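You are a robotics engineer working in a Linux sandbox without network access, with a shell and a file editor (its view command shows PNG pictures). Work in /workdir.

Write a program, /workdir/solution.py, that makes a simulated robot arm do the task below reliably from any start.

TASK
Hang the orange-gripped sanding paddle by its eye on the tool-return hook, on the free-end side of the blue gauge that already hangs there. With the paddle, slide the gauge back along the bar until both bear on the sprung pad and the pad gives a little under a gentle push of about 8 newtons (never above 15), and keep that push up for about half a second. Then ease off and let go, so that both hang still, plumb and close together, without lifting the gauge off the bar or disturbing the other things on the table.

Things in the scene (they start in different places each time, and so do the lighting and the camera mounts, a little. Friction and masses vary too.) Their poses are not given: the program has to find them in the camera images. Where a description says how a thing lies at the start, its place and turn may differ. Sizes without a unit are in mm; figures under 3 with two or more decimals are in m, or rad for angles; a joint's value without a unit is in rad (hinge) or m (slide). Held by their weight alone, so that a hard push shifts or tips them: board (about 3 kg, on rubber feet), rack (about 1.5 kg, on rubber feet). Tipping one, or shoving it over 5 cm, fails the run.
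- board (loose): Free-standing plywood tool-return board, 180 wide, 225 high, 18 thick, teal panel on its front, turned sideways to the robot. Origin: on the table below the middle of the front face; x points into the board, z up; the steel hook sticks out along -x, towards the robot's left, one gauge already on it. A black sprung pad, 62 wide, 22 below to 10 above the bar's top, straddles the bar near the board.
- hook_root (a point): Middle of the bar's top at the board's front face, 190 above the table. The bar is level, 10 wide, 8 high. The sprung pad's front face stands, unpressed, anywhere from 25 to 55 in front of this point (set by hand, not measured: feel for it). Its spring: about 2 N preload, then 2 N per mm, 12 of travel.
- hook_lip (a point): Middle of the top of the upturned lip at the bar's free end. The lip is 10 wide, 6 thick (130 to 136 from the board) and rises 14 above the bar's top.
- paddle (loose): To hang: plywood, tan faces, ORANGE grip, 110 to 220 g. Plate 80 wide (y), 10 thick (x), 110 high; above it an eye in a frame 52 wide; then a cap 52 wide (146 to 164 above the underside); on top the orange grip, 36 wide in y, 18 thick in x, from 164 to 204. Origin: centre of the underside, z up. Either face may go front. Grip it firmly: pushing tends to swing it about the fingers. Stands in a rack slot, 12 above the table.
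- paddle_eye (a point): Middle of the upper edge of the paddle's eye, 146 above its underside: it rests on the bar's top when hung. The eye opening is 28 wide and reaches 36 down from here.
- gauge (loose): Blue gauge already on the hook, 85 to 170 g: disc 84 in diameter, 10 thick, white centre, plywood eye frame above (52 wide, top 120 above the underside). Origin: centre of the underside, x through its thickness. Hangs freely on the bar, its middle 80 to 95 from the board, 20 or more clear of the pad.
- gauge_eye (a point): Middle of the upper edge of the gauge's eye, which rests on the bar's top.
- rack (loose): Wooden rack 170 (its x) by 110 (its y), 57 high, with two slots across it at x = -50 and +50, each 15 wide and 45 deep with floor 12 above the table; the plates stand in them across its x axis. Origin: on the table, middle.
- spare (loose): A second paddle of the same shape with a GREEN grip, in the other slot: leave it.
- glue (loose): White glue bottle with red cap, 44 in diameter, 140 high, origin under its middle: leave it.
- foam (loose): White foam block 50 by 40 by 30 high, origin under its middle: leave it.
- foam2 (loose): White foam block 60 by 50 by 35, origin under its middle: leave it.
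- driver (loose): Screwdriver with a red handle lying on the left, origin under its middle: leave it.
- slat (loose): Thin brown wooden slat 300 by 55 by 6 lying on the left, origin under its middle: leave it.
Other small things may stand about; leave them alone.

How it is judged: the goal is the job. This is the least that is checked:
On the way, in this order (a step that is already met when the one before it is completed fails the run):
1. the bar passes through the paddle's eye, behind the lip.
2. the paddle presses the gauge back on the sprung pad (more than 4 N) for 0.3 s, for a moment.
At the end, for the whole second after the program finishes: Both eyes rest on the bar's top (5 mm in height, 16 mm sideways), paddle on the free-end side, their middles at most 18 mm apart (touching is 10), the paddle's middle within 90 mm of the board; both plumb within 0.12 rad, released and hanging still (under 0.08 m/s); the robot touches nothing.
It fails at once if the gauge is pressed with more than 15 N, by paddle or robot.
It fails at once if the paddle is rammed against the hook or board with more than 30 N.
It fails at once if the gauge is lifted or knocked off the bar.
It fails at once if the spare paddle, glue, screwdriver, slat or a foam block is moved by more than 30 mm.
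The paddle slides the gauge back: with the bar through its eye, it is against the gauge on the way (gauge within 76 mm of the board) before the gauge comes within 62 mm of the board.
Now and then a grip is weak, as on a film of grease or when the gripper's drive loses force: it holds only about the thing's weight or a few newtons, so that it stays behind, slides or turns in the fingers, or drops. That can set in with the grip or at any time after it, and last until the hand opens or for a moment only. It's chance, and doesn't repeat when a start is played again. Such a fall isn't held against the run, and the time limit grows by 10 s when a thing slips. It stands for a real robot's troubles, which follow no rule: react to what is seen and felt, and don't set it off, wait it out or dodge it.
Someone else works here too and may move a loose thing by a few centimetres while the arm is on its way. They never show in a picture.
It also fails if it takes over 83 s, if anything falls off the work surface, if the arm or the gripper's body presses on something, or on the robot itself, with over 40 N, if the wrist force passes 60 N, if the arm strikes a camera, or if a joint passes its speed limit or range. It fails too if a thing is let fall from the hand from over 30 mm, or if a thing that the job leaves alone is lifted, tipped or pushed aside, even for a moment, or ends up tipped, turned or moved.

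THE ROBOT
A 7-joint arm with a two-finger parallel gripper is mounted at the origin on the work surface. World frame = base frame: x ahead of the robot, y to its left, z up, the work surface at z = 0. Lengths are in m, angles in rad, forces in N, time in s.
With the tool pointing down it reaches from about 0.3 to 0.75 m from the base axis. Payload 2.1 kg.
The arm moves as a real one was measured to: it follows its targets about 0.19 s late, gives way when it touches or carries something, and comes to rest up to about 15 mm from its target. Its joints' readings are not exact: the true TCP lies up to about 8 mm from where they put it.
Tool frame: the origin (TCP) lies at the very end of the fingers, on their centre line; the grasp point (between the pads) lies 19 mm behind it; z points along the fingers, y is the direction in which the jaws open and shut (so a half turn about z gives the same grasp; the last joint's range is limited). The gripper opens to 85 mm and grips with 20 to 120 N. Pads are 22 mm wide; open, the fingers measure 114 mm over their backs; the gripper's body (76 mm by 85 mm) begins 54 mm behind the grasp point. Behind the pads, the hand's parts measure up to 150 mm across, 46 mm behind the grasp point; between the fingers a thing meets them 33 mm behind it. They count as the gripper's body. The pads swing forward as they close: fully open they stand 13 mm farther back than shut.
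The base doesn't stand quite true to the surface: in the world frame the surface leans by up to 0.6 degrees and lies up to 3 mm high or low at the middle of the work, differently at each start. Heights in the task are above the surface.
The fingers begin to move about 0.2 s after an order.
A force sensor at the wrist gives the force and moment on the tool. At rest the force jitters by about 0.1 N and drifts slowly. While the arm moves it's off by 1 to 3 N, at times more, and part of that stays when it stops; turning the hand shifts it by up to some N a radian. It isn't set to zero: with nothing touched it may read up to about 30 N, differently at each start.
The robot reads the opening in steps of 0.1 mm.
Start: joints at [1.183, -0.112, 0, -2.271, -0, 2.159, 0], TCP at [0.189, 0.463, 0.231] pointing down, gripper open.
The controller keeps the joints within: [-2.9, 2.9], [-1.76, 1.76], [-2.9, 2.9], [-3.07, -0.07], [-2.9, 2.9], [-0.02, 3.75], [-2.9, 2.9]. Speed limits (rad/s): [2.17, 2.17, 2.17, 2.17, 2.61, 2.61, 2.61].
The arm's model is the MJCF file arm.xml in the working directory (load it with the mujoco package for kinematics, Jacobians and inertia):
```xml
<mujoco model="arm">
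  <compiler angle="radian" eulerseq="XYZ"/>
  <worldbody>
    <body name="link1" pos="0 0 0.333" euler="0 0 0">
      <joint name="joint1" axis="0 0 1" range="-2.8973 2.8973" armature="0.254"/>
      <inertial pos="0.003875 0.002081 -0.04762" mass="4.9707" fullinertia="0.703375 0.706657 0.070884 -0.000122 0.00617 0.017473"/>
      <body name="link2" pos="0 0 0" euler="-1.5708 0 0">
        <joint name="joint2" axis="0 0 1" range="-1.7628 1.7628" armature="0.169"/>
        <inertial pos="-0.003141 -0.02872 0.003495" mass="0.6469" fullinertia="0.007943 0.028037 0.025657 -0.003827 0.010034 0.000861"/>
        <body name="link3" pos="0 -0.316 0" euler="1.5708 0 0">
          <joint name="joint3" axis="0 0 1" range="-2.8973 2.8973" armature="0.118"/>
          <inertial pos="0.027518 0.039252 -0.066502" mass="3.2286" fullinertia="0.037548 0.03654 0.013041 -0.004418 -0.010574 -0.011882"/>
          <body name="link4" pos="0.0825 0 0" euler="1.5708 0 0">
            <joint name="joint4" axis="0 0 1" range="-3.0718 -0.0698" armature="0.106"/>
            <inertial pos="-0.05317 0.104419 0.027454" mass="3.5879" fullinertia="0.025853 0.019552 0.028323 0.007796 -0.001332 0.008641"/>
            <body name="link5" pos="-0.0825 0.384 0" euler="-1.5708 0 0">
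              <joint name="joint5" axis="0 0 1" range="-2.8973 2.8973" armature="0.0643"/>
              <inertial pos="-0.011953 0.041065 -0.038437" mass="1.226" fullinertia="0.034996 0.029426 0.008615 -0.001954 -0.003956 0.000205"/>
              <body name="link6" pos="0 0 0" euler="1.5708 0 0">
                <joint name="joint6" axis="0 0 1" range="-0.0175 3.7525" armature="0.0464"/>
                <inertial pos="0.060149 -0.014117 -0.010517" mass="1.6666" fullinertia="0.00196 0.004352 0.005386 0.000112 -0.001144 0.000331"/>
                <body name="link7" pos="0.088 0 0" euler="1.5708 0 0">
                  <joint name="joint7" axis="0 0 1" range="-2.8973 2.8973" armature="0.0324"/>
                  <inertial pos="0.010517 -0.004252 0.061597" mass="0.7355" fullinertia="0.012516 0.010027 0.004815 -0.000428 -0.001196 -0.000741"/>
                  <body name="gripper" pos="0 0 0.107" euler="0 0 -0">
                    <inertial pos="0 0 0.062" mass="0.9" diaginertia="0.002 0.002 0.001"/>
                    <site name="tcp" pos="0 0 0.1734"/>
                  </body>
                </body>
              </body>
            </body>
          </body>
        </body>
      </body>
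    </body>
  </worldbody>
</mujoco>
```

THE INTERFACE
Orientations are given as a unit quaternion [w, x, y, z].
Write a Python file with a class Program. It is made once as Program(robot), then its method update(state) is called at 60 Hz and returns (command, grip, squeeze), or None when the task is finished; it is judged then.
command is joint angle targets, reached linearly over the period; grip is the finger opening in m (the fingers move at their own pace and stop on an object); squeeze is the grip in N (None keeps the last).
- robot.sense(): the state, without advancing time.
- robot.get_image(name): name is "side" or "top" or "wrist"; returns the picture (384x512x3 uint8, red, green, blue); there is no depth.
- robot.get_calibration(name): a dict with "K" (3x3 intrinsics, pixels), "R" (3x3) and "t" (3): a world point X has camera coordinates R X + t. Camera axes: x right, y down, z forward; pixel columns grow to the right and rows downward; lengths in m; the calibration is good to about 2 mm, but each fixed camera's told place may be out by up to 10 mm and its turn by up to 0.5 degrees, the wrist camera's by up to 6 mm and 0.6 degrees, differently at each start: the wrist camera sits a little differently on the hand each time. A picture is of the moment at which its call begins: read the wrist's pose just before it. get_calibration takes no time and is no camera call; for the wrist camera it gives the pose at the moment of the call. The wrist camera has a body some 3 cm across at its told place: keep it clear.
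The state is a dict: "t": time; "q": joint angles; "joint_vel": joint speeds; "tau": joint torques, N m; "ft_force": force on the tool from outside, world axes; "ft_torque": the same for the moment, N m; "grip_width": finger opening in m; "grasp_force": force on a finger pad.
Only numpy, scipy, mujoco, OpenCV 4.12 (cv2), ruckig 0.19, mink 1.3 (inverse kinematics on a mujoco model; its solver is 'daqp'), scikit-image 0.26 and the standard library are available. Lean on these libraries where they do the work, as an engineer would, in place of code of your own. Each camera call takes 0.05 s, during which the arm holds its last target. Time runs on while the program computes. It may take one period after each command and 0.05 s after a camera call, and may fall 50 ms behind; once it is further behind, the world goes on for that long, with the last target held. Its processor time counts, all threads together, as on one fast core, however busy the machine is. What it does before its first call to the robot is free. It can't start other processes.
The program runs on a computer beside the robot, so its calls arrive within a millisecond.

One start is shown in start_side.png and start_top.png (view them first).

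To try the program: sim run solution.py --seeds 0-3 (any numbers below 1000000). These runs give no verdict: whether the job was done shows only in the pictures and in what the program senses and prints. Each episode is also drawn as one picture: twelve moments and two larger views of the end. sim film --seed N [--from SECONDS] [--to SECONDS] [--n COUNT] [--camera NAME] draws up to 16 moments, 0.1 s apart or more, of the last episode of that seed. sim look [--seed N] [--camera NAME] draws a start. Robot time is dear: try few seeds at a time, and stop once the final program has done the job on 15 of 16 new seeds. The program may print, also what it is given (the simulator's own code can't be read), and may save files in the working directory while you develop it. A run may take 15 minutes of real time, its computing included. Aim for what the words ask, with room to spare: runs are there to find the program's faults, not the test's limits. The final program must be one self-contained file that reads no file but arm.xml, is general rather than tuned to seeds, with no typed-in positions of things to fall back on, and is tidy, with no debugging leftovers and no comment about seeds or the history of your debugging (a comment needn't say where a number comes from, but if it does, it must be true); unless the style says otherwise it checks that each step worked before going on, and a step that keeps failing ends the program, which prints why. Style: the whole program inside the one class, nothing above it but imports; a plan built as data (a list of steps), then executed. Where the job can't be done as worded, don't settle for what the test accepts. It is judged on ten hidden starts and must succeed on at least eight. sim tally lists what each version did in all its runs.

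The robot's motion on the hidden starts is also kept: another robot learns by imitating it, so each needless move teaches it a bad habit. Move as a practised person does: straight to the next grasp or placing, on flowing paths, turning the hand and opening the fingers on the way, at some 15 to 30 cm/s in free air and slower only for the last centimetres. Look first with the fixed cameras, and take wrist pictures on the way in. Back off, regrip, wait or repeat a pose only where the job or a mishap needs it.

View /workdir/start_side.png

View /workdir/start_top.png

```bash
cd /workdir; ls -la; sim --help; sim run --help; sim look --help; sim film --help; nproc; python -V
```

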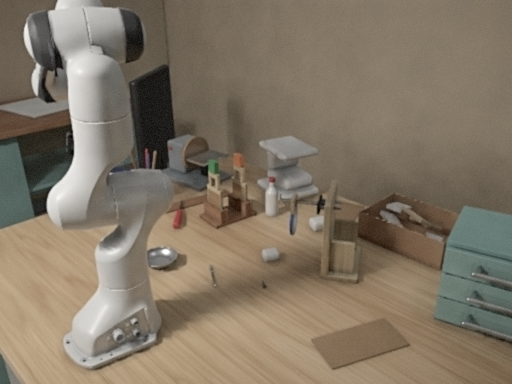

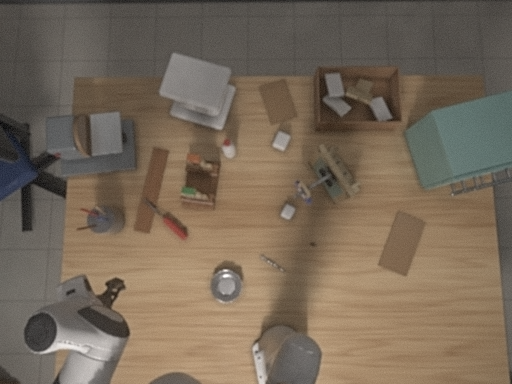

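```text
total 552
drwxr-xr-x  3 agent agent   4096 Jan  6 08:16 .
drwxr-xr-x 23 root  root    4096 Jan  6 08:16 ..
-rw-r--r--  1 agent agent   2533 Jan  1  1970 arm.xml
drwxr-xr-x  2 agent agent   4096 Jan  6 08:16 pics
-rw-r--r--  1 agent agent 261730 Jan  1  1970 start_side.png
-rw-r--r--  1 agent agent 283561 Jan  1  1970 start_top.png
usage: sim [-h] {run,look,film,tally} ...

positional arguments:
  {run,look,film,tally}

options:
  -h, --help            show this help message and exit
usage: sim run [-h] [--seeds SEEDS] [--film] program

positional arguments:
  program

options:
  -h, --help     show this help message and exit
  --seeds SEEDS
  --film
usage: sim look [-h] [--seed SEED] [--camera CAMERA]

options:
  -h, --help       show this help message and exit
  --seed SEED
  --camera CAMERA
usage: sim film [-h] [--seed SEED] [--from START] [--to STOP] [--n N]
                [--camera CAMERA]

options:
  -h, --help       show this help message and exit
  --seed SEED
  --from START
  --to STOP
  --n N
  --camera CAMERA
4
Python 3.13.15
```

```bash
cd /workdir; ls pics; for s in 1 2 3; do sim look --seed $s; done; sim look --seed 1 --camera wrist; ls pics; sim tally
```

```text
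picture: /workdir/pics/look_1.png
picture: /workdir/pics/look_2.png
picture: /workdir/pics/look_3.png
picture: /workdir/pics/look_4.png
look_1.png
look_2.png
look_3.png
look_4.png
no runs yet
```

View /workdir/pics/look_1.png

View /workdir/pics/look_2.png

View /workdir/pics/look_4.png

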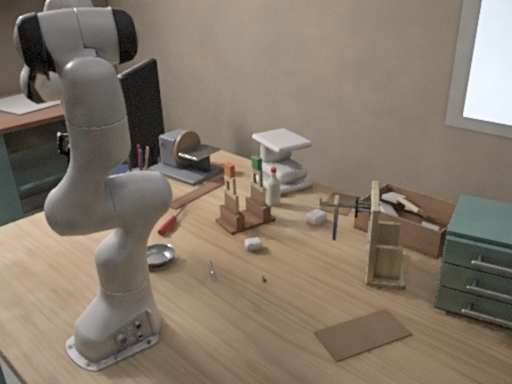

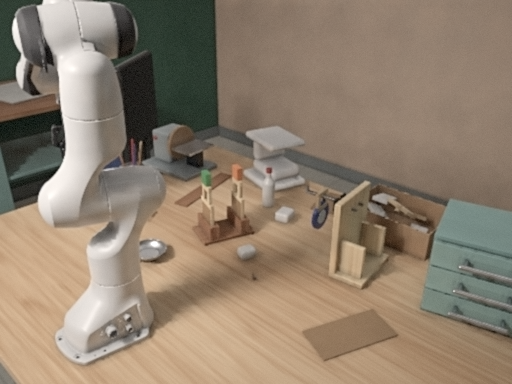

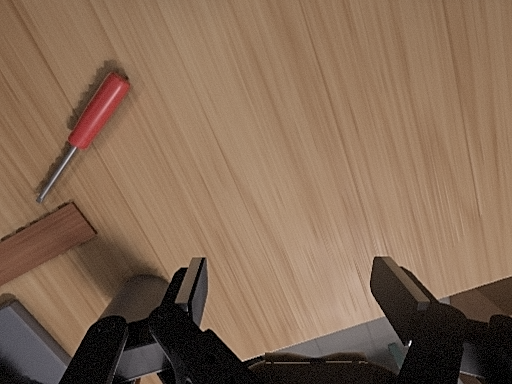

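```bash
cd /workdir; mkdir -p dev data; cat > dev/snap.py <<'E'
import numpy as np, pickle, os, glob
class Program:
    def __init__(s, robot): s.r=robot
    def update(s, st):
        d={'st':st}
        for n in ['top','side','wrist']:
            d[n]=([s.r.get_image(n) for _ in range(2)], s.r.get_calibration(n))
        k=len(glob.glob('data/snap*.pkl'))
        pickle.dump(d,open(f'data/snap{k}.pkl','wb'))
        if k<2:
            print(st)
            for n in ['top','side','wrist']: print(n,d[n][1], -np.array(d[n][1]['R']).T@d[n][1]['t'])
        return None
E
time sim run dev/snap.py --seeds 0-7; ls data pics
```

```text
seed 0: ran (1.6 s)
  peaks (forces smoothed over 0.04 s; joint_speed as a share of its limit): {'wrist_N': 0.04, 'joint_speed': 0.0}
seed 1: ran (1.6 s)
  peaks (forces smoothed over 0.04 s; joint_speed as a share of its limit): {'wrist_N': 0.04, 'joint_speed': 0.0}
seed 2: ran (1.6 s)
  peaks (forces smoothed over 0.04 s; joint_speed as a share of its limit): {'wrist_N': 0.04, 'joint_speed': 0.0}
  printed:
    {'t': 0.0, 'q': array([ 1.18304926e+00, -1.10710659e-01,  2.69186664e-05, -2.27236759e+00,
           -2.62364143e-05,  2.15932336e+00,  7.93009155e-06]), 'joint_vel': array([ 3.31337089e-04, -2.19942458e-04,  4.56330869e-04, -5.77657237e-04,
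            4.35876526e-04, -9.52675588e-06,  9.29684463e-05]), 'tau': array([ -0.07641383, -26.55836013,  -0.1846578 ,  22.66027405,
             0.58594877,   2.52172274,   0.04679024]), 'ft_force': array([-0.21628756, -1.78848965, -7.49597634]), 'ft_torque': array([ 0.06755295,  0.10507357, -0.02825944]), 'grasp_force': 0.0, 'grip_width': 0.08540400000000001}
    top {'K': array([[364.38448379,   0.        , 257.51281389],
           [  0.        , 364.38448379, 190.65374001],
           [  0.        ,   0.        ,   1.        ]]), 'R': array([[ 0.01374213, -0.99971682,  0.01942786],
           [-0.98579836, -0.01679795, -0.16709106],
           [ 0.16737009, -0.01685576, -0.98575004]]), 't': array([0.05611904, 0.54301925, 1.22088537])} [0.33019659 0.08580371 1.29313119]
    side {'K': array([[483.65214211,   0.        , 256.95758381],
           [  0.        , 483.65214211, 192.12270113],
           [  0.        ,   0.        ,   1.        ]]), 'R': array([[ 0.68773442, -0.72593338,  0.00648808],
           [-0.30986538, -0.30161885, -0.9016704 ],
           [ 0.65650957,  0.61809934, -0.43237529]]), 't': array([-0.32192568,  0.31422059,  1.15505917])} [-0.43954195 -0.85286305  0.78483113]
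    wrist {'K': array([[285.24835969,   0.        , 252.32294181],
           [  0.        , 285.24835969, 195.86444467],
           [  0.        ,   0.        ,   1.        ]]), 'R': array([[-9.25714254e-01,  3.78223185e-01,  5.85123799e-04],
           [ 3.58818185e-01,  8.77728581e-01,  3.17556371e-01],
           [ 1.19593602e-01,  2.94176412e-01, -9.48239215e-01]]), 't': array([ 0.02151256, -0.5140063 ,  0.22173276])} [0.17783147 0.37779293 0.37346909]
seed 3: ran (1.6 s)
  peaks (forces smoothed over 0.04 s; joint_speed as a share of its limit): {'wrist_N': 0.04, 'joint_speed': 0.0}
  printed:
    {'t': 0.0, 'q': array([ 1.18301814e+00, -1.10713696e-01, -5.45487933e-06, -2.27236915e+00,
            5.25195253e-05,  2.15928045e+00,  1.82385145e-05]), 'joint_vel': array([-1.17332883e-05,  5.46726949e-04, -3.78373462e-04, -2.06949073e-05,
           -1.11881092e-05, -4.31636468e-04, -5.09581565e-05]), 'tau': array([  0.21755044, -26.51795597,   0.10472553,  22.61613851,
             0.58692324,   2.55449193,   0.11568451]), 'ft_force': array([2.51381767, 0.13807797, 0.52419847]), 'ft_torque': array([ 0.00322298, -0.03767153, -0.02077021]), 'grasp_force': 0.0, 'grip_width': 0.08540400000000001}
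    top {'K': array([[364.38448379,   0.        , 257.51281389],
           [  0.        , 364.38448379, 190.65374001],
           [  0.        ,   0.        ,   1.        ]]), 'R': array([[ 0.02343444, -0.99969744, -0.00747431],
           [-0.98934879, -0.02211616, -0.14387438],
           [ 0.14366555,  0.01076631, -0.98956773]]), 't': array([0.0763435 , 0.51591016, 1.22794201])} [0.33221306 0.07450994 1.28992866]
    side {'K': array([[483.65214211,   0.        , 256.95758381],
           [  0.        , 483.65214211, 192.12270113],
           [  0.        ,   0.        ,   1.        ]]), 'R': array([[ 0.68673781, -0.72661847,  0.02041534],
           [-0.28721279, -0.29703493, -0.91064761],
           [ 0.66775744,  0.61951259, -0.41267924]]), 't': array([-0.30902097,  0.29441361,  1.1381241 ])} [-0.4632151  -0.84217143  0.744096  ]
    wrist {'K': array([[285.24835969,   0.        , 252.32294181],
           [  0.        , 285.24835969, 195.86444467],
           [  0.        ,   0.        ,   1.        ]]), 'R': array([[-9.25714313e-01,  3.78223041e-01,  5.85094879e-04],
           [ 3.58818077e-01,  8.77728729e-01,  3.17556084e-01],
           [ 1.19593473e-01,  2.94176155e-01, -9.48239311e-01]]), 't': array([ 0.0215162 , -0.51401618,  0.22174125])} [0.17783734 0.37779786 0.37348015]
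seed 4: ran (1.6 s)
  peaks (forces smoothed over 0.04 s; joint_speed as a share of its limit): {'wrist_N': 0.04, 'joint_speed': 0.0}
seed 5: ran (1.6 s)
  peaks (forces smoothed over 0.04 s; joint_speed as a share of its limit): {'wrist_N': 0.03, 'joint_speed': 0.0}
seed 6: ran (1.6 s)
  peaks (forces smoothed over 0.04 s; joint_speed as a share of its limit): {'wrist_N': 0.04, 'joint_speed': 0.0}
seed 7: ran (1.6 s)
  peaks (forces smoothed over 0.04 s; joint_speed as a share of its limit): {'wrist_N': 0.03, 'joint_speed': 0.0}
8 run
data:
snap0.pkl
snap1.pkl
snap2.pkl
snap3.pkl
snap4.pkl
snap5.pkl
snap6.pkl
snap7.pkl

pics:
look_1.png
look_2.png
look_3.png
look_4.png

real	0m15.583s
user	0m0.039s
sys	0m0.013s
```

```bash
cd /workdir; cat > dev/m.py <<'E'
import pickle,cv2,numpy as np
T=[];S=[]
for k in range(8):
    d=pickle.load(open(f'data/snap{k}.pkl','rb'))
    T.append(cv2.resize(d['top'][0][0][110:250,150:400],None,fx=3.5,fy=3.5,interpolation=cv2.INTER_CUBIC))
    S.append(cv2.resize(d['side'][0][0][135:305,170:420],None,fx=3.5,fy=3.5,interpolation=cv2.INTER_CUBIC))
for n,L in(('t',T),('s',S)):
    cv2.imwrite(f'pics/m_{n}.png',np.vstack([np.hstack(L[i:i+2]) for i in range(0,8,2)])[...,::-1])
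E
python dev/m.py
```

View /workdir/pics/m_t.png

View /workdir/pics/m_s.png

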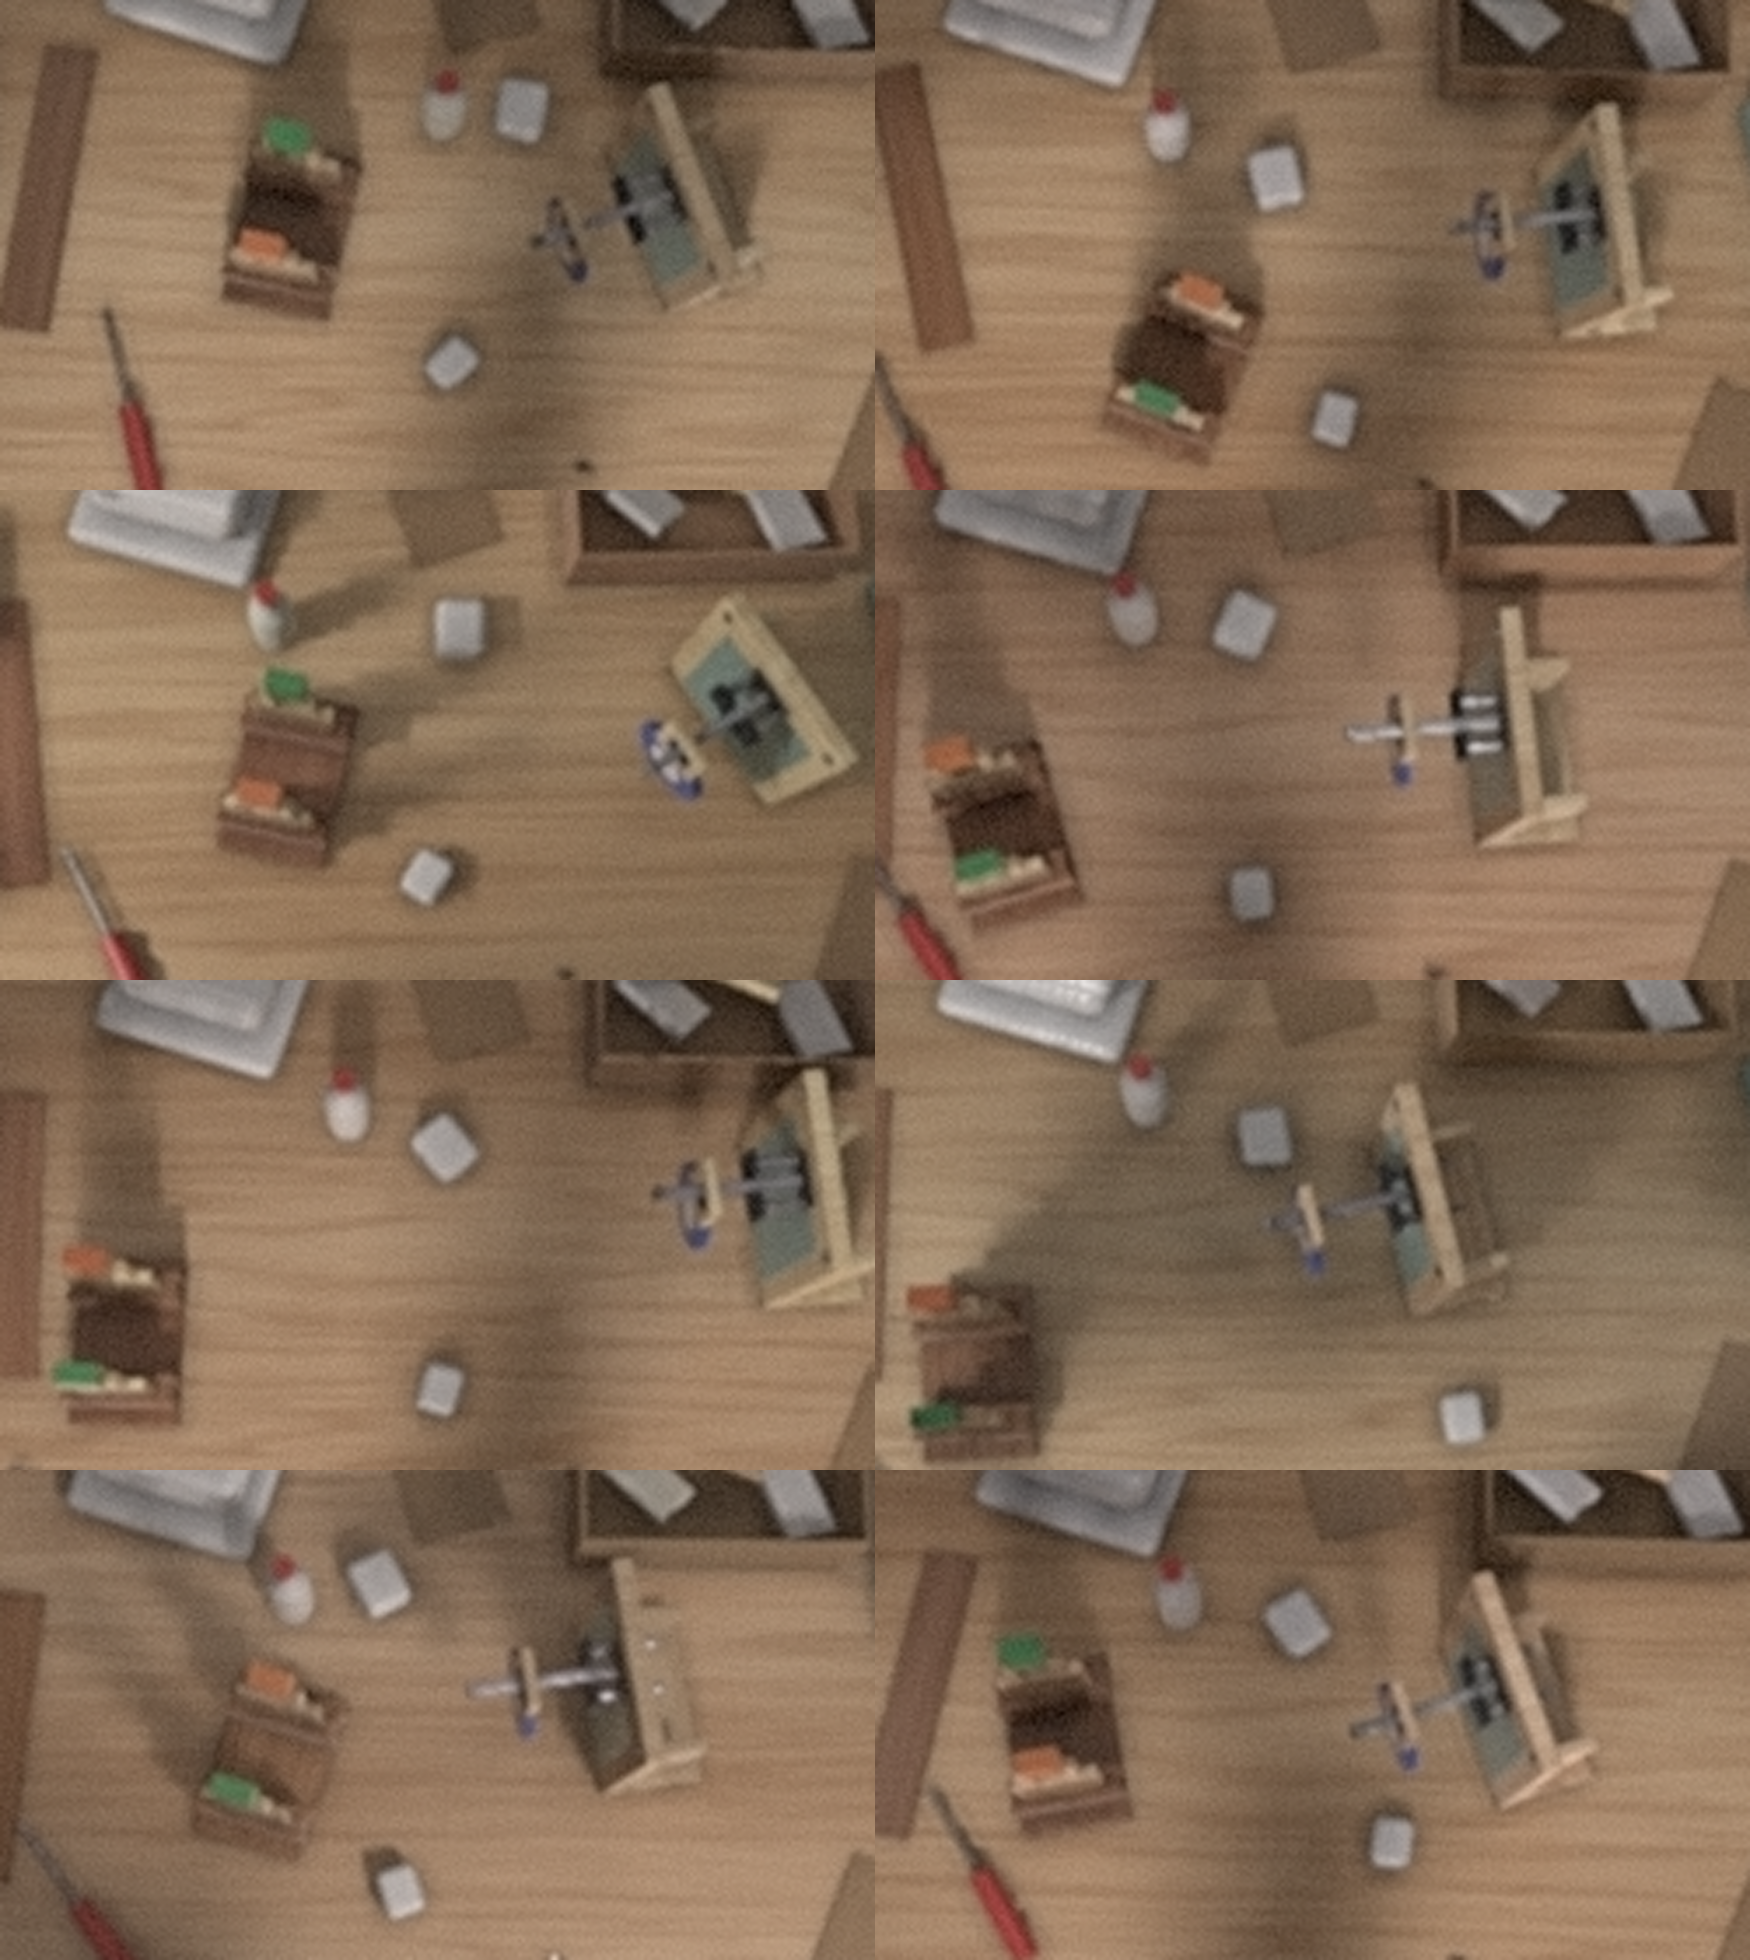

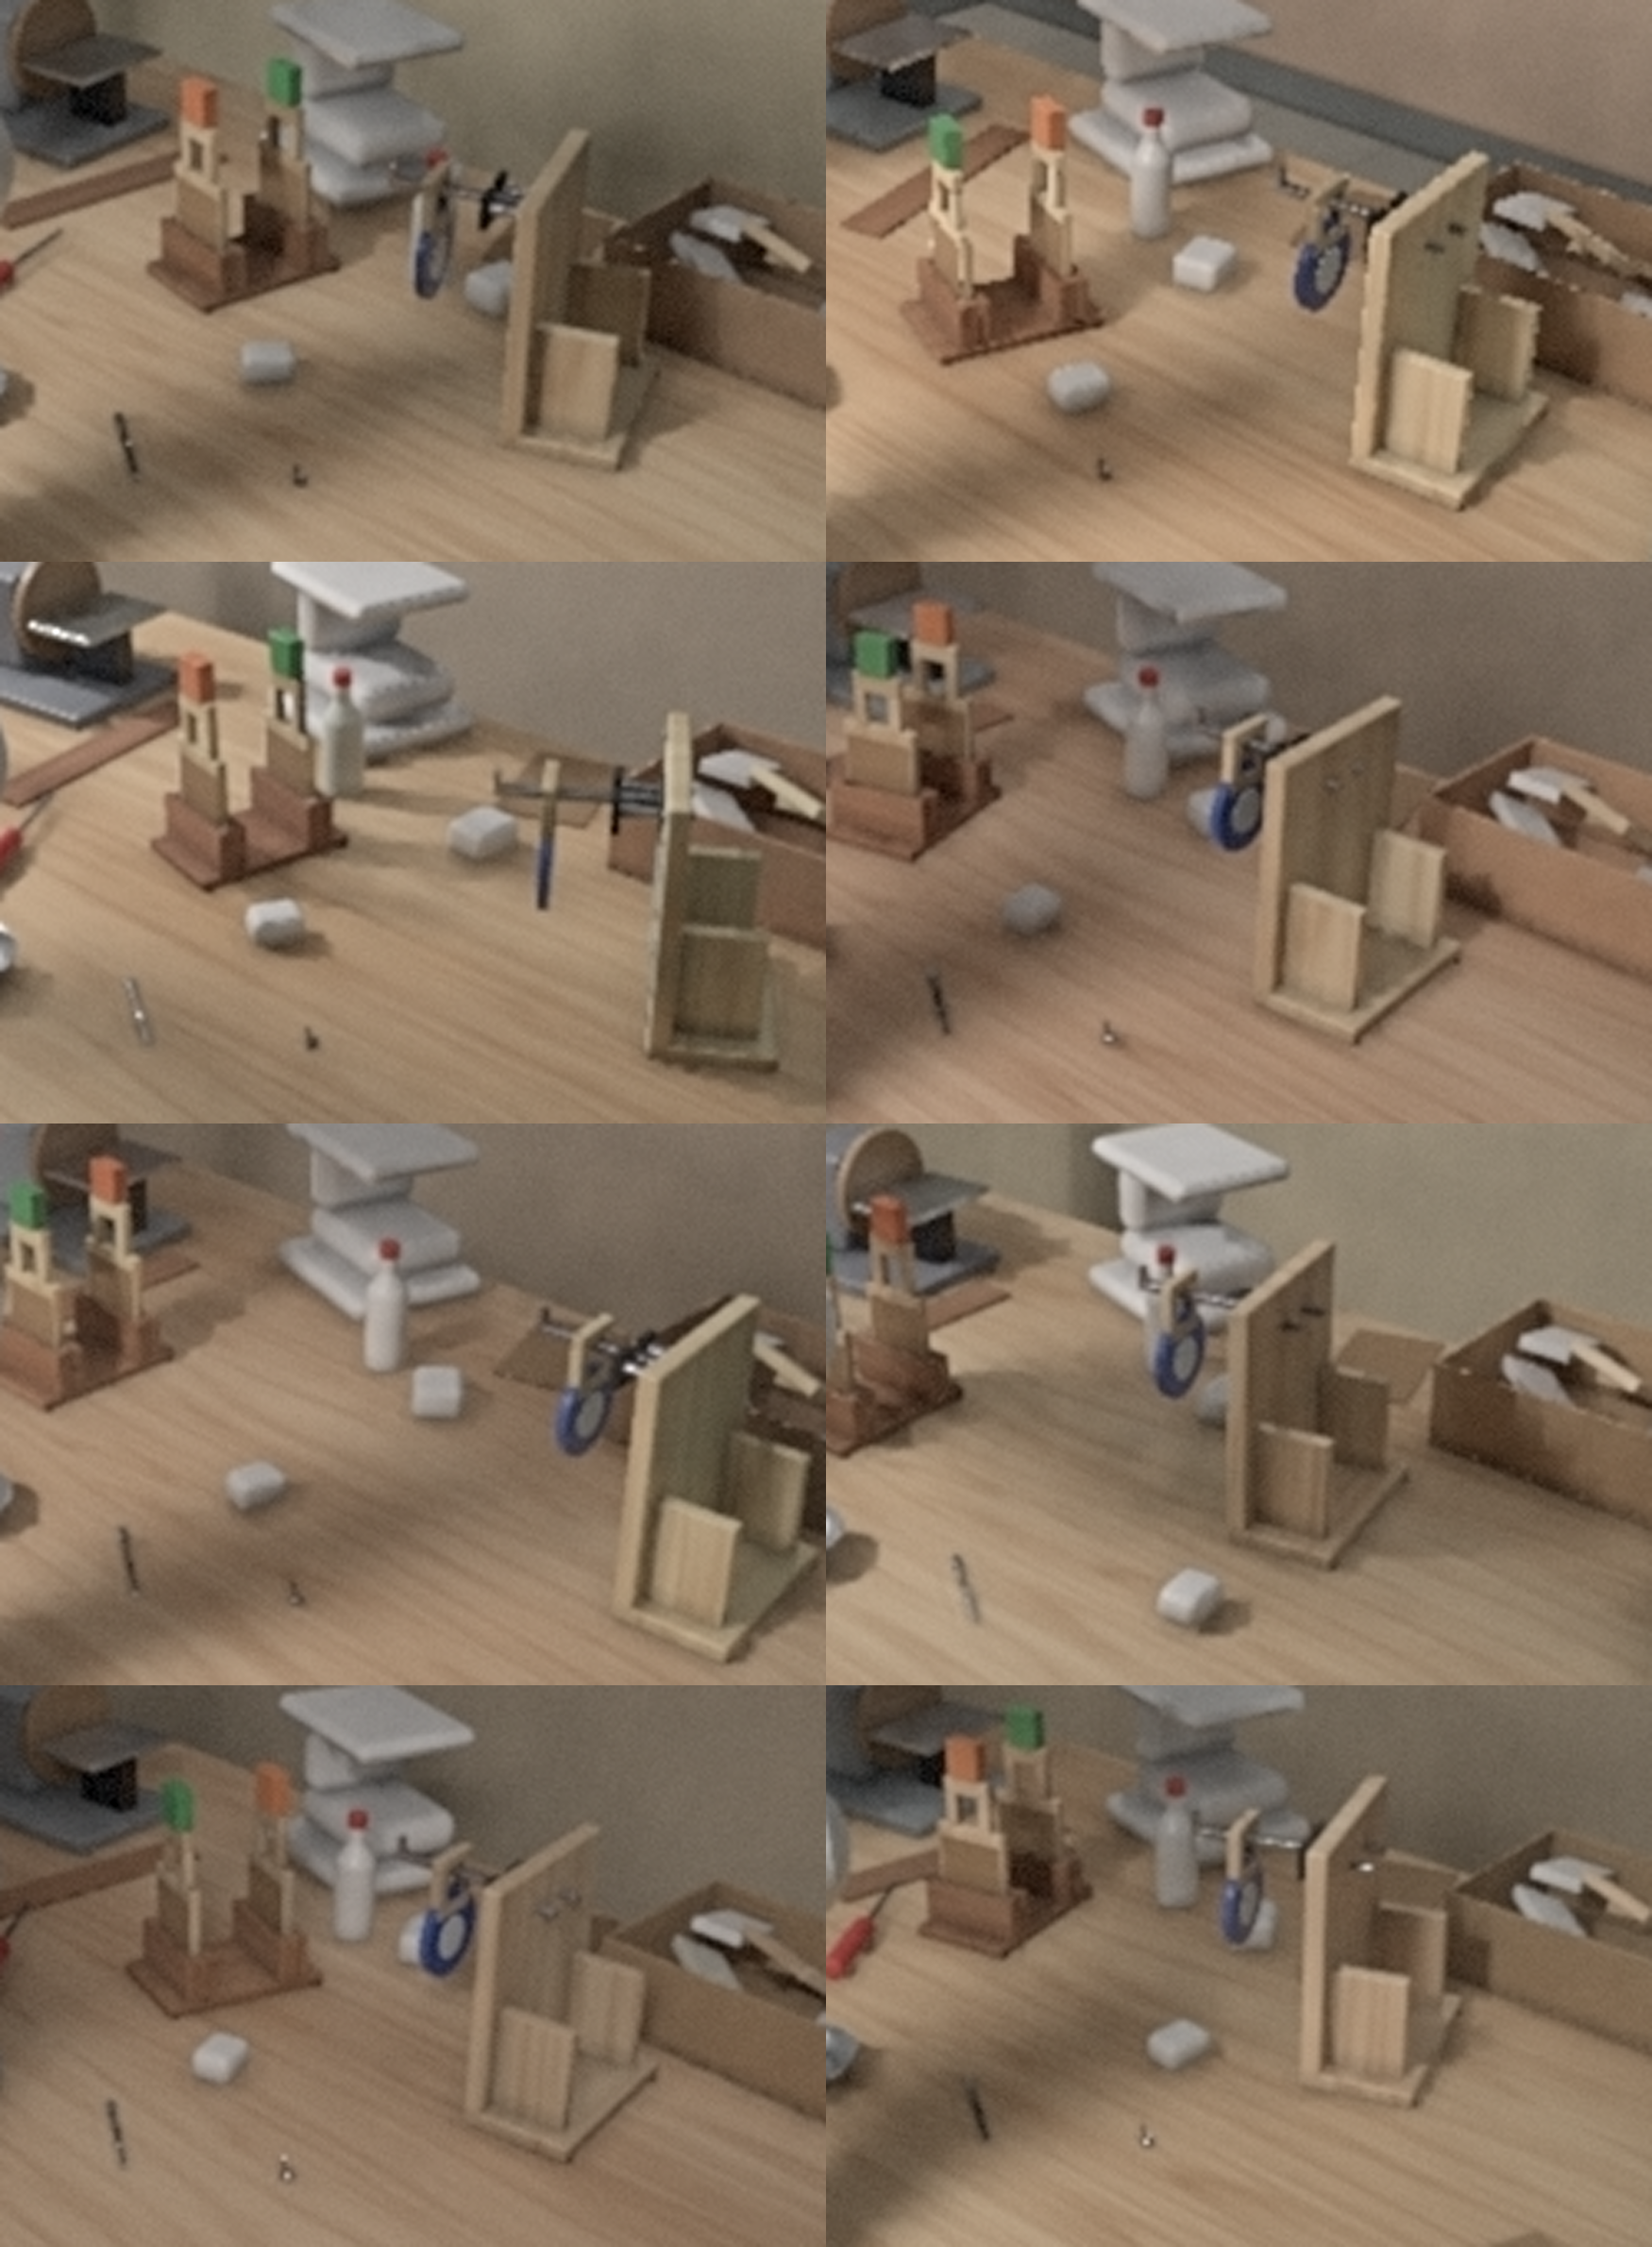

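```bash
cd /workdir; cat > dev/col.py <<'E'
import pickle,cv2,numpy as np
for k in range(8):
    d=pickle.load(open(f'data/snap{k}.pkl','rb'))
    for n in ['top','side']:
        im=d[n][0][0]; c=d[n][1]; h=cv2.cvtColor(cv2.GaussianBlur(im,(3,3),0),cv2.COLOR_RGB2HSV)
        for nm,m,z in (('or',cv2.inRange(h,(5,145,90),(14,255,255)),.205),('gr',cv2.inRange(h,(45,90,40),(75,255,255)),.205),('bl',cv2.inRange(h,(105,70,30),(130,255,255)),.125)):
            N,L,S,C=cv2.connectedComponentsWithStats(m)
            o=[]
            for i in np.argsort(-S[1:,4])[:4]+1:
                if S[i,4]<4: continue
                r=c['R'].T@np.linalg.solve(c['K'],[*C[i],1]); p=-c['R'].T@c['t']; X=p+r*(z-p[2])/r[2]
                o.append((int(S[i,4]),X[:2].round(3).tolist(),np.median(h[L==i],0).astype(int).tolist()))
            print(k,n,nm,o)
E
python dev/col.py
```

```text
0 top or []
0 top gr [(8, [0.619, 0.167], [61, 93, 112])]
0 top bl [(1367, [0.554, 0.873], [112, 94, 68]), (7, [0.803, 0.961], [113, 72, 45])]
0 side or [(21, [0.491, 0.148], [10, 153, 124])]
0 side gr [(26, [0.589, 0.133], [60, 93, 84])]
0 side bl []
1 top or [(6, [0.305, 0.313], [5, 151, 108]), (5, [0.345, 0.33], [5, 152, 97])]
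1 top gr []
1 top bl [(846, [0.58, 0.858], [113, 94, 78])]
1 side or [(17, [0.498, 0.106], [10, 149, 145]), (4, [0.21, -0.096], [11, 147, 96])]
1 side gr [(4, [0.39, 0.123], [48, 90, 106])]
1 side bl [(15, [0.379, 0.618], [113, 74, 89])]
2 top or [(7, [0.363, 0.299], [5, 152, 92])]
2 top gr []
2 top bl [(1050, [0.553, 0.87], [112, 88, 96])]
2 side or [(26, [0.467, 0.123], [10, 153, 112]), (11, [0.114, -0.006], [6, 157, 96])]
2 side gr [(25, [0.556, 0.098], [56, 99, 74])]
2 side bl [(29, [0.356, 0.571], [112, 73, 122])]
3 top or [(7, [0.531, 0.322], [10, 145, 155])]
3 top gr []
3 top bl [(758, [0.574, 0.847], [112, 88, 67]), (18, [0.668, 0.857], [114, 73, 48])]
3 side or [(8, [0.503, 0.277], [10, 145, 115])]
3 side gr []
3 side bl [(65, [0.503, -0.084], [115, 97, 72])]
4 top or [(7, [0.51, 0.341], [9, 145, 157])]
4 top gr []
4 top bl [(1281, [0.549, 0.873], [111, 88, 75]), (29, [0.643, 0.841], [111, 75, 48]), (9, [0.805, 0.961], [111, 79, 45])]
4 side or [(13, [0.5, 0.312], [9, 149, 119])]
4 side gr []
4 side bl [(15, [0.554, -0.213], [117, 75, 85])]
5 top or [(4, [0.475, 0.347], [9, 145, 136])]
5 top gr [(4, [0.374, 0.346], [48, 92, 71])]
5 top bl [(855, [0.573, 0.846], [113, 93, 85])]
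5 side or [(26, [0.476, 0.344], [9, 147, 119])]
5 side gr []
5 side bl [(12, [0.531, 0.029], [116, 75, 76])]
6 top or []
6 top gr []
6 top bl [(1062, [0.568, 0.844], [111, 99, 59])]
6 side or []
6 side gr [(10, [0.487, 0.192], [62, 93, 90])]
6 side bl [(70, [0.57, -0.063], [115, 99, 80]), (63, [0.376, 0.635], [112, 93, 39])]
7 top or [(4, [0.356, 0.273], [5, 148, 113])]
7 top gr []
7 top bl [(1388, [0.552, 0.87], [113, 94, 77]), (16, [0.796, 0.966], [114, 82, 41])]
7 side or [(10, [0.49, 0.265], [11, 150, 101]), (4, [0.155, 0.025], [5, 148, 107])]
7 side gr []
7 side bl []
```

```bash
cd /workdir; cat > dev/col.py <<'E'
import pickle,cv2,numpy as np
rows=[]
for k in range(8):
    d=pickle.load(open(f'data/snap{k}.pkl','rb'))
    row=[]
    for n in ['top','side']:
        im=d[n][0][0]; f=np.log(cv2.GaussianBlur(im.astype(np.float32),(0,0),.8)+8)
        R,G,B=f[...,0],f[...,1],f[...,2]
        o=np.dstack([ (R-G-.25)*3, (G-R+.05)*3, (B-R+.05)*3])
        row.append((np.clip(o,0,1)*255).astype(np.uint8)[60:300,20:490])
    rows.append(np.hstack(row))
cv2.imwrite('pics/c.png',np.vstack([np.hstack(rows[i:i+2]) for i in range(0,8,2)])[...,::-1])
E
python dev/col.py
```

View /workdir/pics/c.png

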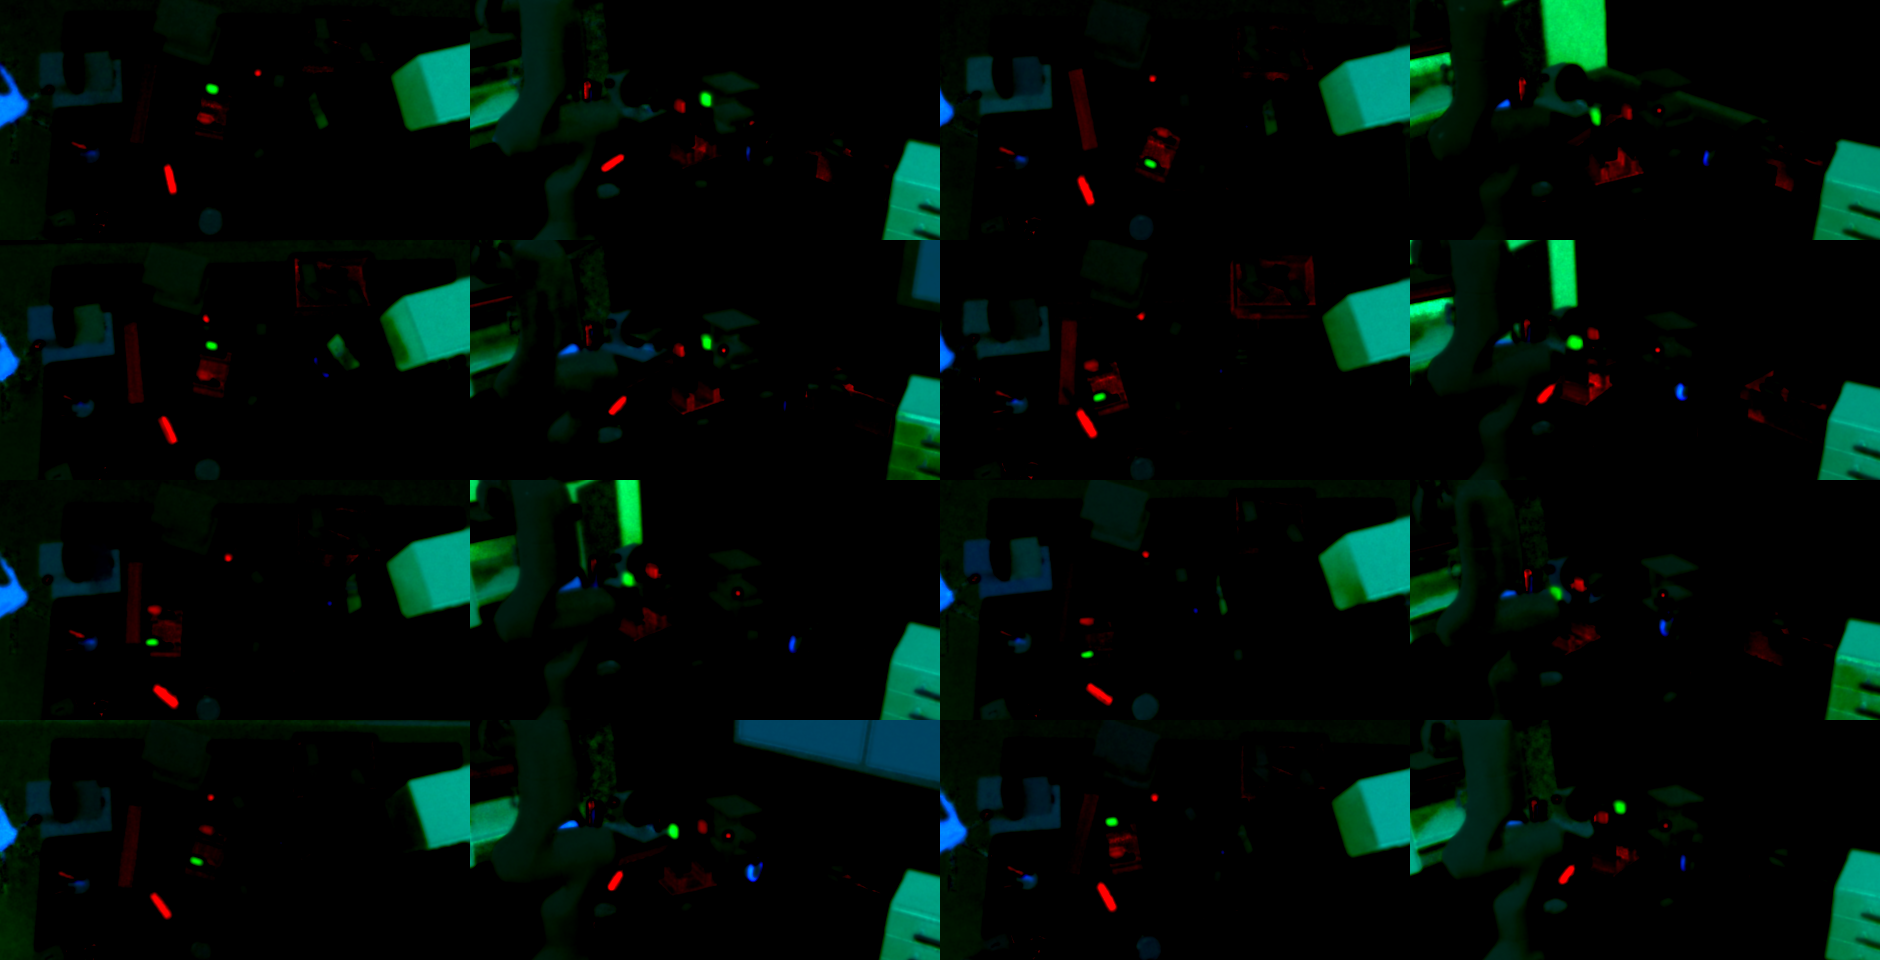

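```bash
cd /workdir; cat > dev/explore.py <<'E'
import numpy as np, pickle, cv2, mujoco, mink, ruckig
from scipy.spatial.transform import Rotation as Rot
def plane(score,c,z,xs,ys):
    X=np.stack(np.meshgrid(xs,ys,indexing='ij')+(np.full((len(xs),len(ys)),z),),-1) if False else np.stack([*np.meshgrid(xs,ys,indexing='ij'),np.full((len(xs),len(ys)),z)],-1)
    p=(X@c['R'].T+c['t'])@c['K'].T
    return cv2.remap(score,(p[...,0]/p[...,2]).astype('f4'),(p[...,1]/p[...,2]).astype('f4'),cv2.INTER_LINEAR)
def coarse(views):
    xs=np.arange(.25,.8,.003); ys=np.arange(-.45,.5,.003); out={}
    M={'o':[], 'g':[], 'b':[]}
    for im,c in views:
        f=cv2.GaussianBlur(im.astype('f4'),(0,0),.8); R,G,B=f[...,0],f[...,1],f[...,2]
        for k,s,z in(('o',(R-G)-2*np.abs(R-G-2*(G-B)).clip(15,None)+30,.203),('g',G-np.maximum(R,B),.203),('b',B-np.maximum(R,G)+10,.125)):
            M[k].append(cv2.dilate(plane(s,c,z,xs,ys),np.ones((5,5))))
    for k in M:
        m=cv2.GaussianBlur(np.minimum(*M[k]),(0,0),2)
        if k=='o':
            dd=np.hypot(xs[:,None]-out['g'][0],ys[None]-out['g'][1]) if 'g' in out else 0
        i,j=np.unravel_index(m.argmax(),m.shape); out[k]=np.array([xs[i],ys[j],m.max()])
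    return out
class Program:
    def __init__(s, robot):
        s.r=robot; s.m=mujoco.MjModel.from_xml_path('arm.xml'); s.cfg=mink.Configuration(s.m); s.k=mink.Configuration(s.m)
        s.task=mink.FrameTask('tcp','site',1,.3,lm_damping=1e-3); s.post=mink.PostureTask(s.m,1e-2)
        s.g=s.run(); s.log=[]; s.pics=[]; s.grip=.085
    def Rz(s,yaw): return Rot.from_euler('z',yaw).as_matrix()@np.diag([1,-1,-1.])
    def step(s):
        s.otg.update(s.inp,s.out); s.out.pass_to_input(s.inp); p=np.array(s.out.new_position)
        s.task.set_target(mink.SE3.from_rotation_and_translation(mink.SO3.from_matrix(s.Rz(p[3])),p[:3]))
        for _ in range(2): s.cfg.integrate_inplace(mink.solve_ik(s.cfg,[s.task,s.post],1/60,'daqp'),1/60)
        s.k.update(s.st['q']); T=s.k.get_transform_frame_to_world('tcp','site')
        s.log.append(dict(s.st,cmd=s.cfg.q.copy(),ref=p,T=T.as_matrix()))
        return s.cfg.q.copy(),s.grip,100
    def go(s,p,wait=.8):
        s.inp.target_position=list(p)
        while np.abs(np.array(s.inp.current_position)-p).max()>1e-5: yield s.step()
        for _ in range(int(wait*60)): yield s.step()
    def pic(s,tag,names=('wrist',)):
        for n in names:
            st=s.r.sense(); c=s.r.get_calibration(n); s.k.update(st['q'])
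            s.pics.append(dict(tag=tag,cam=n,c=c,im=s.r.get_image(n),st=st,T=s.k.get_transform_frame_to_world('tcp','site').as_matrix()))
    def run(s):
        s.pic('start',('top','side','wrist')); o=coarse([(p['im'],p['c']) for p in s.pics[:2]]); print(o)
        s.cfg.update(s.st['q']); s.post.set_target(s.st['q']); T=s.cfg.get_transform_frame_to_world('tcp','site').as_matrix()
        s.otg=ruckig.Ruckig(4,1/60); s.inp=ruckig.InputParameter(4); s.out=ruckig.OutputParameter(4)
        s.inp.current_position=[*T[:3,3],np.arctan2(T[1,0],T[0,0])]
        s.inp.max_velocity=[.25,.25,.25,1.2]; s.inp.max_acceleration=[.8,.8,.8,4]; s.inp.max_jerk=[5,5,5,25]
        P=o['o'][:2]; d=o['o'][:2]-o['g'][:2]; yaw=np.arctan(d[1]/d[0])+np.pi/2
        yield from s.go([*T[:2,3],.3,1.2],0)
        yield from s.go([*P,.32,yaw]); s.pic('p0')
        yield from s.go([*P,.25,yaw]); s.pic('p1')
        yield from s.go([*P,.185,yaw]); s.pic('p2')
        s.grip=0.
        yield from s.go([*P,.185,yaw],1.2); s.pic('p3')
        yield from s.go([*P,.36,yaw]); s.pic('p4',('wrist','side','top'))
        G=o['b'][:2]; by=np.radians(-70); u=np.array([np.cos(by),np.sin(by)])
        yield from s.go([*(G-.12*u),.36,by+np.pi/2]); s.pic('b0')
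        yield from s.go([*(G-.10*u),.28,by+np.pi/2]); s.pic('b1')
        yield from s.go([*(G-.09*u),.235,by+np.pi/2]); s.pic('b2',('wrist','side','top'))
        pickle.dump((s.log,s.pics),open('data/ex_%d.pkl'%(s.pics[0]['c']['t'][0]*1e5),'wb'))
    def update(s, st):
        s.st=st
        return next(s.g,None)
E
cat > dev/t1.py <<'E'
import sys,pickle; sys.path.insert(0,'dev')
from explore import *
for k in range(8):
    d=pickle.load(open(f'data/snap{k}.pkl','rb')); o=coarse([(d[n][0][0],d[n][1]) for n in('top','side')]); print(k,{a:b.round(3) for a,b in o.items()},np.linalg.norm(o['o'][:2]-o['g'][:2]))
E
python dev/t1.py
```

```text
0 {'o': array([ 0.517,  0.186, 58.604]), 'g': array([ 0.616,  0.168, 37.398]), 'b': array([0.742, 0.213, 4.398])} 0.10062305898749063
1 {'o': array([ 0.508,  0.117, 58.539]), 'g': array([ 0.415,  0.153, 31.097]), 'b': array([ 0.547, -0.159,  7.553])} 0.09972462083156806
2 {'o': array([ 0.493,  0.177, 54.337]), 'g': array([ 0.586,  0.153, 24.198]), 'b': array([0.586, 0.492, 3.245])} 0.09604686356149282
3 {'o': array([ 0.526,  0.324, 54.321]), 'g': array([ 0.436,  0.297, 30.127]), 'b': array([ 0.523, -0.072, 12.737])} 0.09396275858019504
4 {'o': array([ 0.508,  0.339, 62.205]), 'g': array([ 0.412,  0.342, 33.672]), 'b': array([ 0.547, -0.213, 19.725])} 0.09604686356149282
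5 {'o': array([ 0.472,  0.345, 53.079]), 'g': array([ 0.376,  0.336, 18.999]), 'b': array([5.1100e-01, 9.0000e-03, 2.0933e+01])} 0.09642095207992926
6 {'o': array([ 0.577,  0.15 , 49.819]), 'g': array([ 0.484,  0.186, 27.81 ]), 'b': array([ 0.553, -0.078,  5.915])} 0.09972462083156806
7 {'o': array([ 0.484,  0.276, 54.173]), 'g': array([ 0.586,  0.294, 27.899]), 'b': array([ 0.517, -0.054, 12.289])} 0.10357605900979251
```

```bash
cd /workdir; python - <<'E'
s=open('dev/explore.py').read()
s=s.replace("('b',B-np.maximum(R,G)+10,.125)","('b',bl,.125)").replace("        for k,s,z in((","        bl=(2*B-R-G)/(R+G+B+30)*100; bl=np.minimum(bl+8,bl-cv2.morphologyEx(bl,cv2.MORPH_OPEN,np.ones((15,15))))*(B>G-3)\n        for k,s,z in((")
open('dev/explore.py','w').write(s)
E
python dev/t1.py
```

```text
0 {'o': array([ 0.517,  0.186, 58.604]), 'g': array([ 0.616,  0.168, 37.398]), 'b': array([ 0.517, -0.099,  4.599])} 0.10062305898749063
1 {'o': array([ 0.508,  0.117, 58.539]), 'g': array([ 0.415,  0.153, 31.097]), 'b': array([ 0.547, -0.159, 10.343])} 0.09972462083156806
2 {'o': array([ 0.493,  0.177, 54.337]), 'g': array([ 0.586,  0.153, 24.198]), 'b': array([ 0.505, -0.213,  4.493])} 0.09604686356149282
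3 {'o': array([ 0.526,  0.324, 54.321]), 'g': array([ 0.436,  0.297, 30.127]), 'b': array([ 0.523, -0.072, 14.096])} 0.09396275858019504
4 {'o': array([ 0.508,  0.339, 62.205]), 'g': array([ 0.412,  0.342, 33.672]), 'b': array([ 0.547, -0.213, 17.472])} 0.09604686356149282
5 {'o': array([ 0.472,  0.345, 53.079]), 'g': array([ 0.376,  0.336, 18.999]), 'b': array([5.110e-01, 9.000e-03, 1.774e+01])} 0.09642095207992926
6 {'o': array([ 0.577,  0.15 , 49.819]), 'g': array([ 0.484,  0.186, 27.81 ]), 'b': array([ 0.553, -0.078,  9.859])} 0.09972462083156806
7 {'o': array([ 0.484,  0.276, 54.173]), 'g': array([ 0.586,  0.294, 27.899]), 'b': array([ 0.514, -0.054, 12.786])} 0.10357605900979251
```

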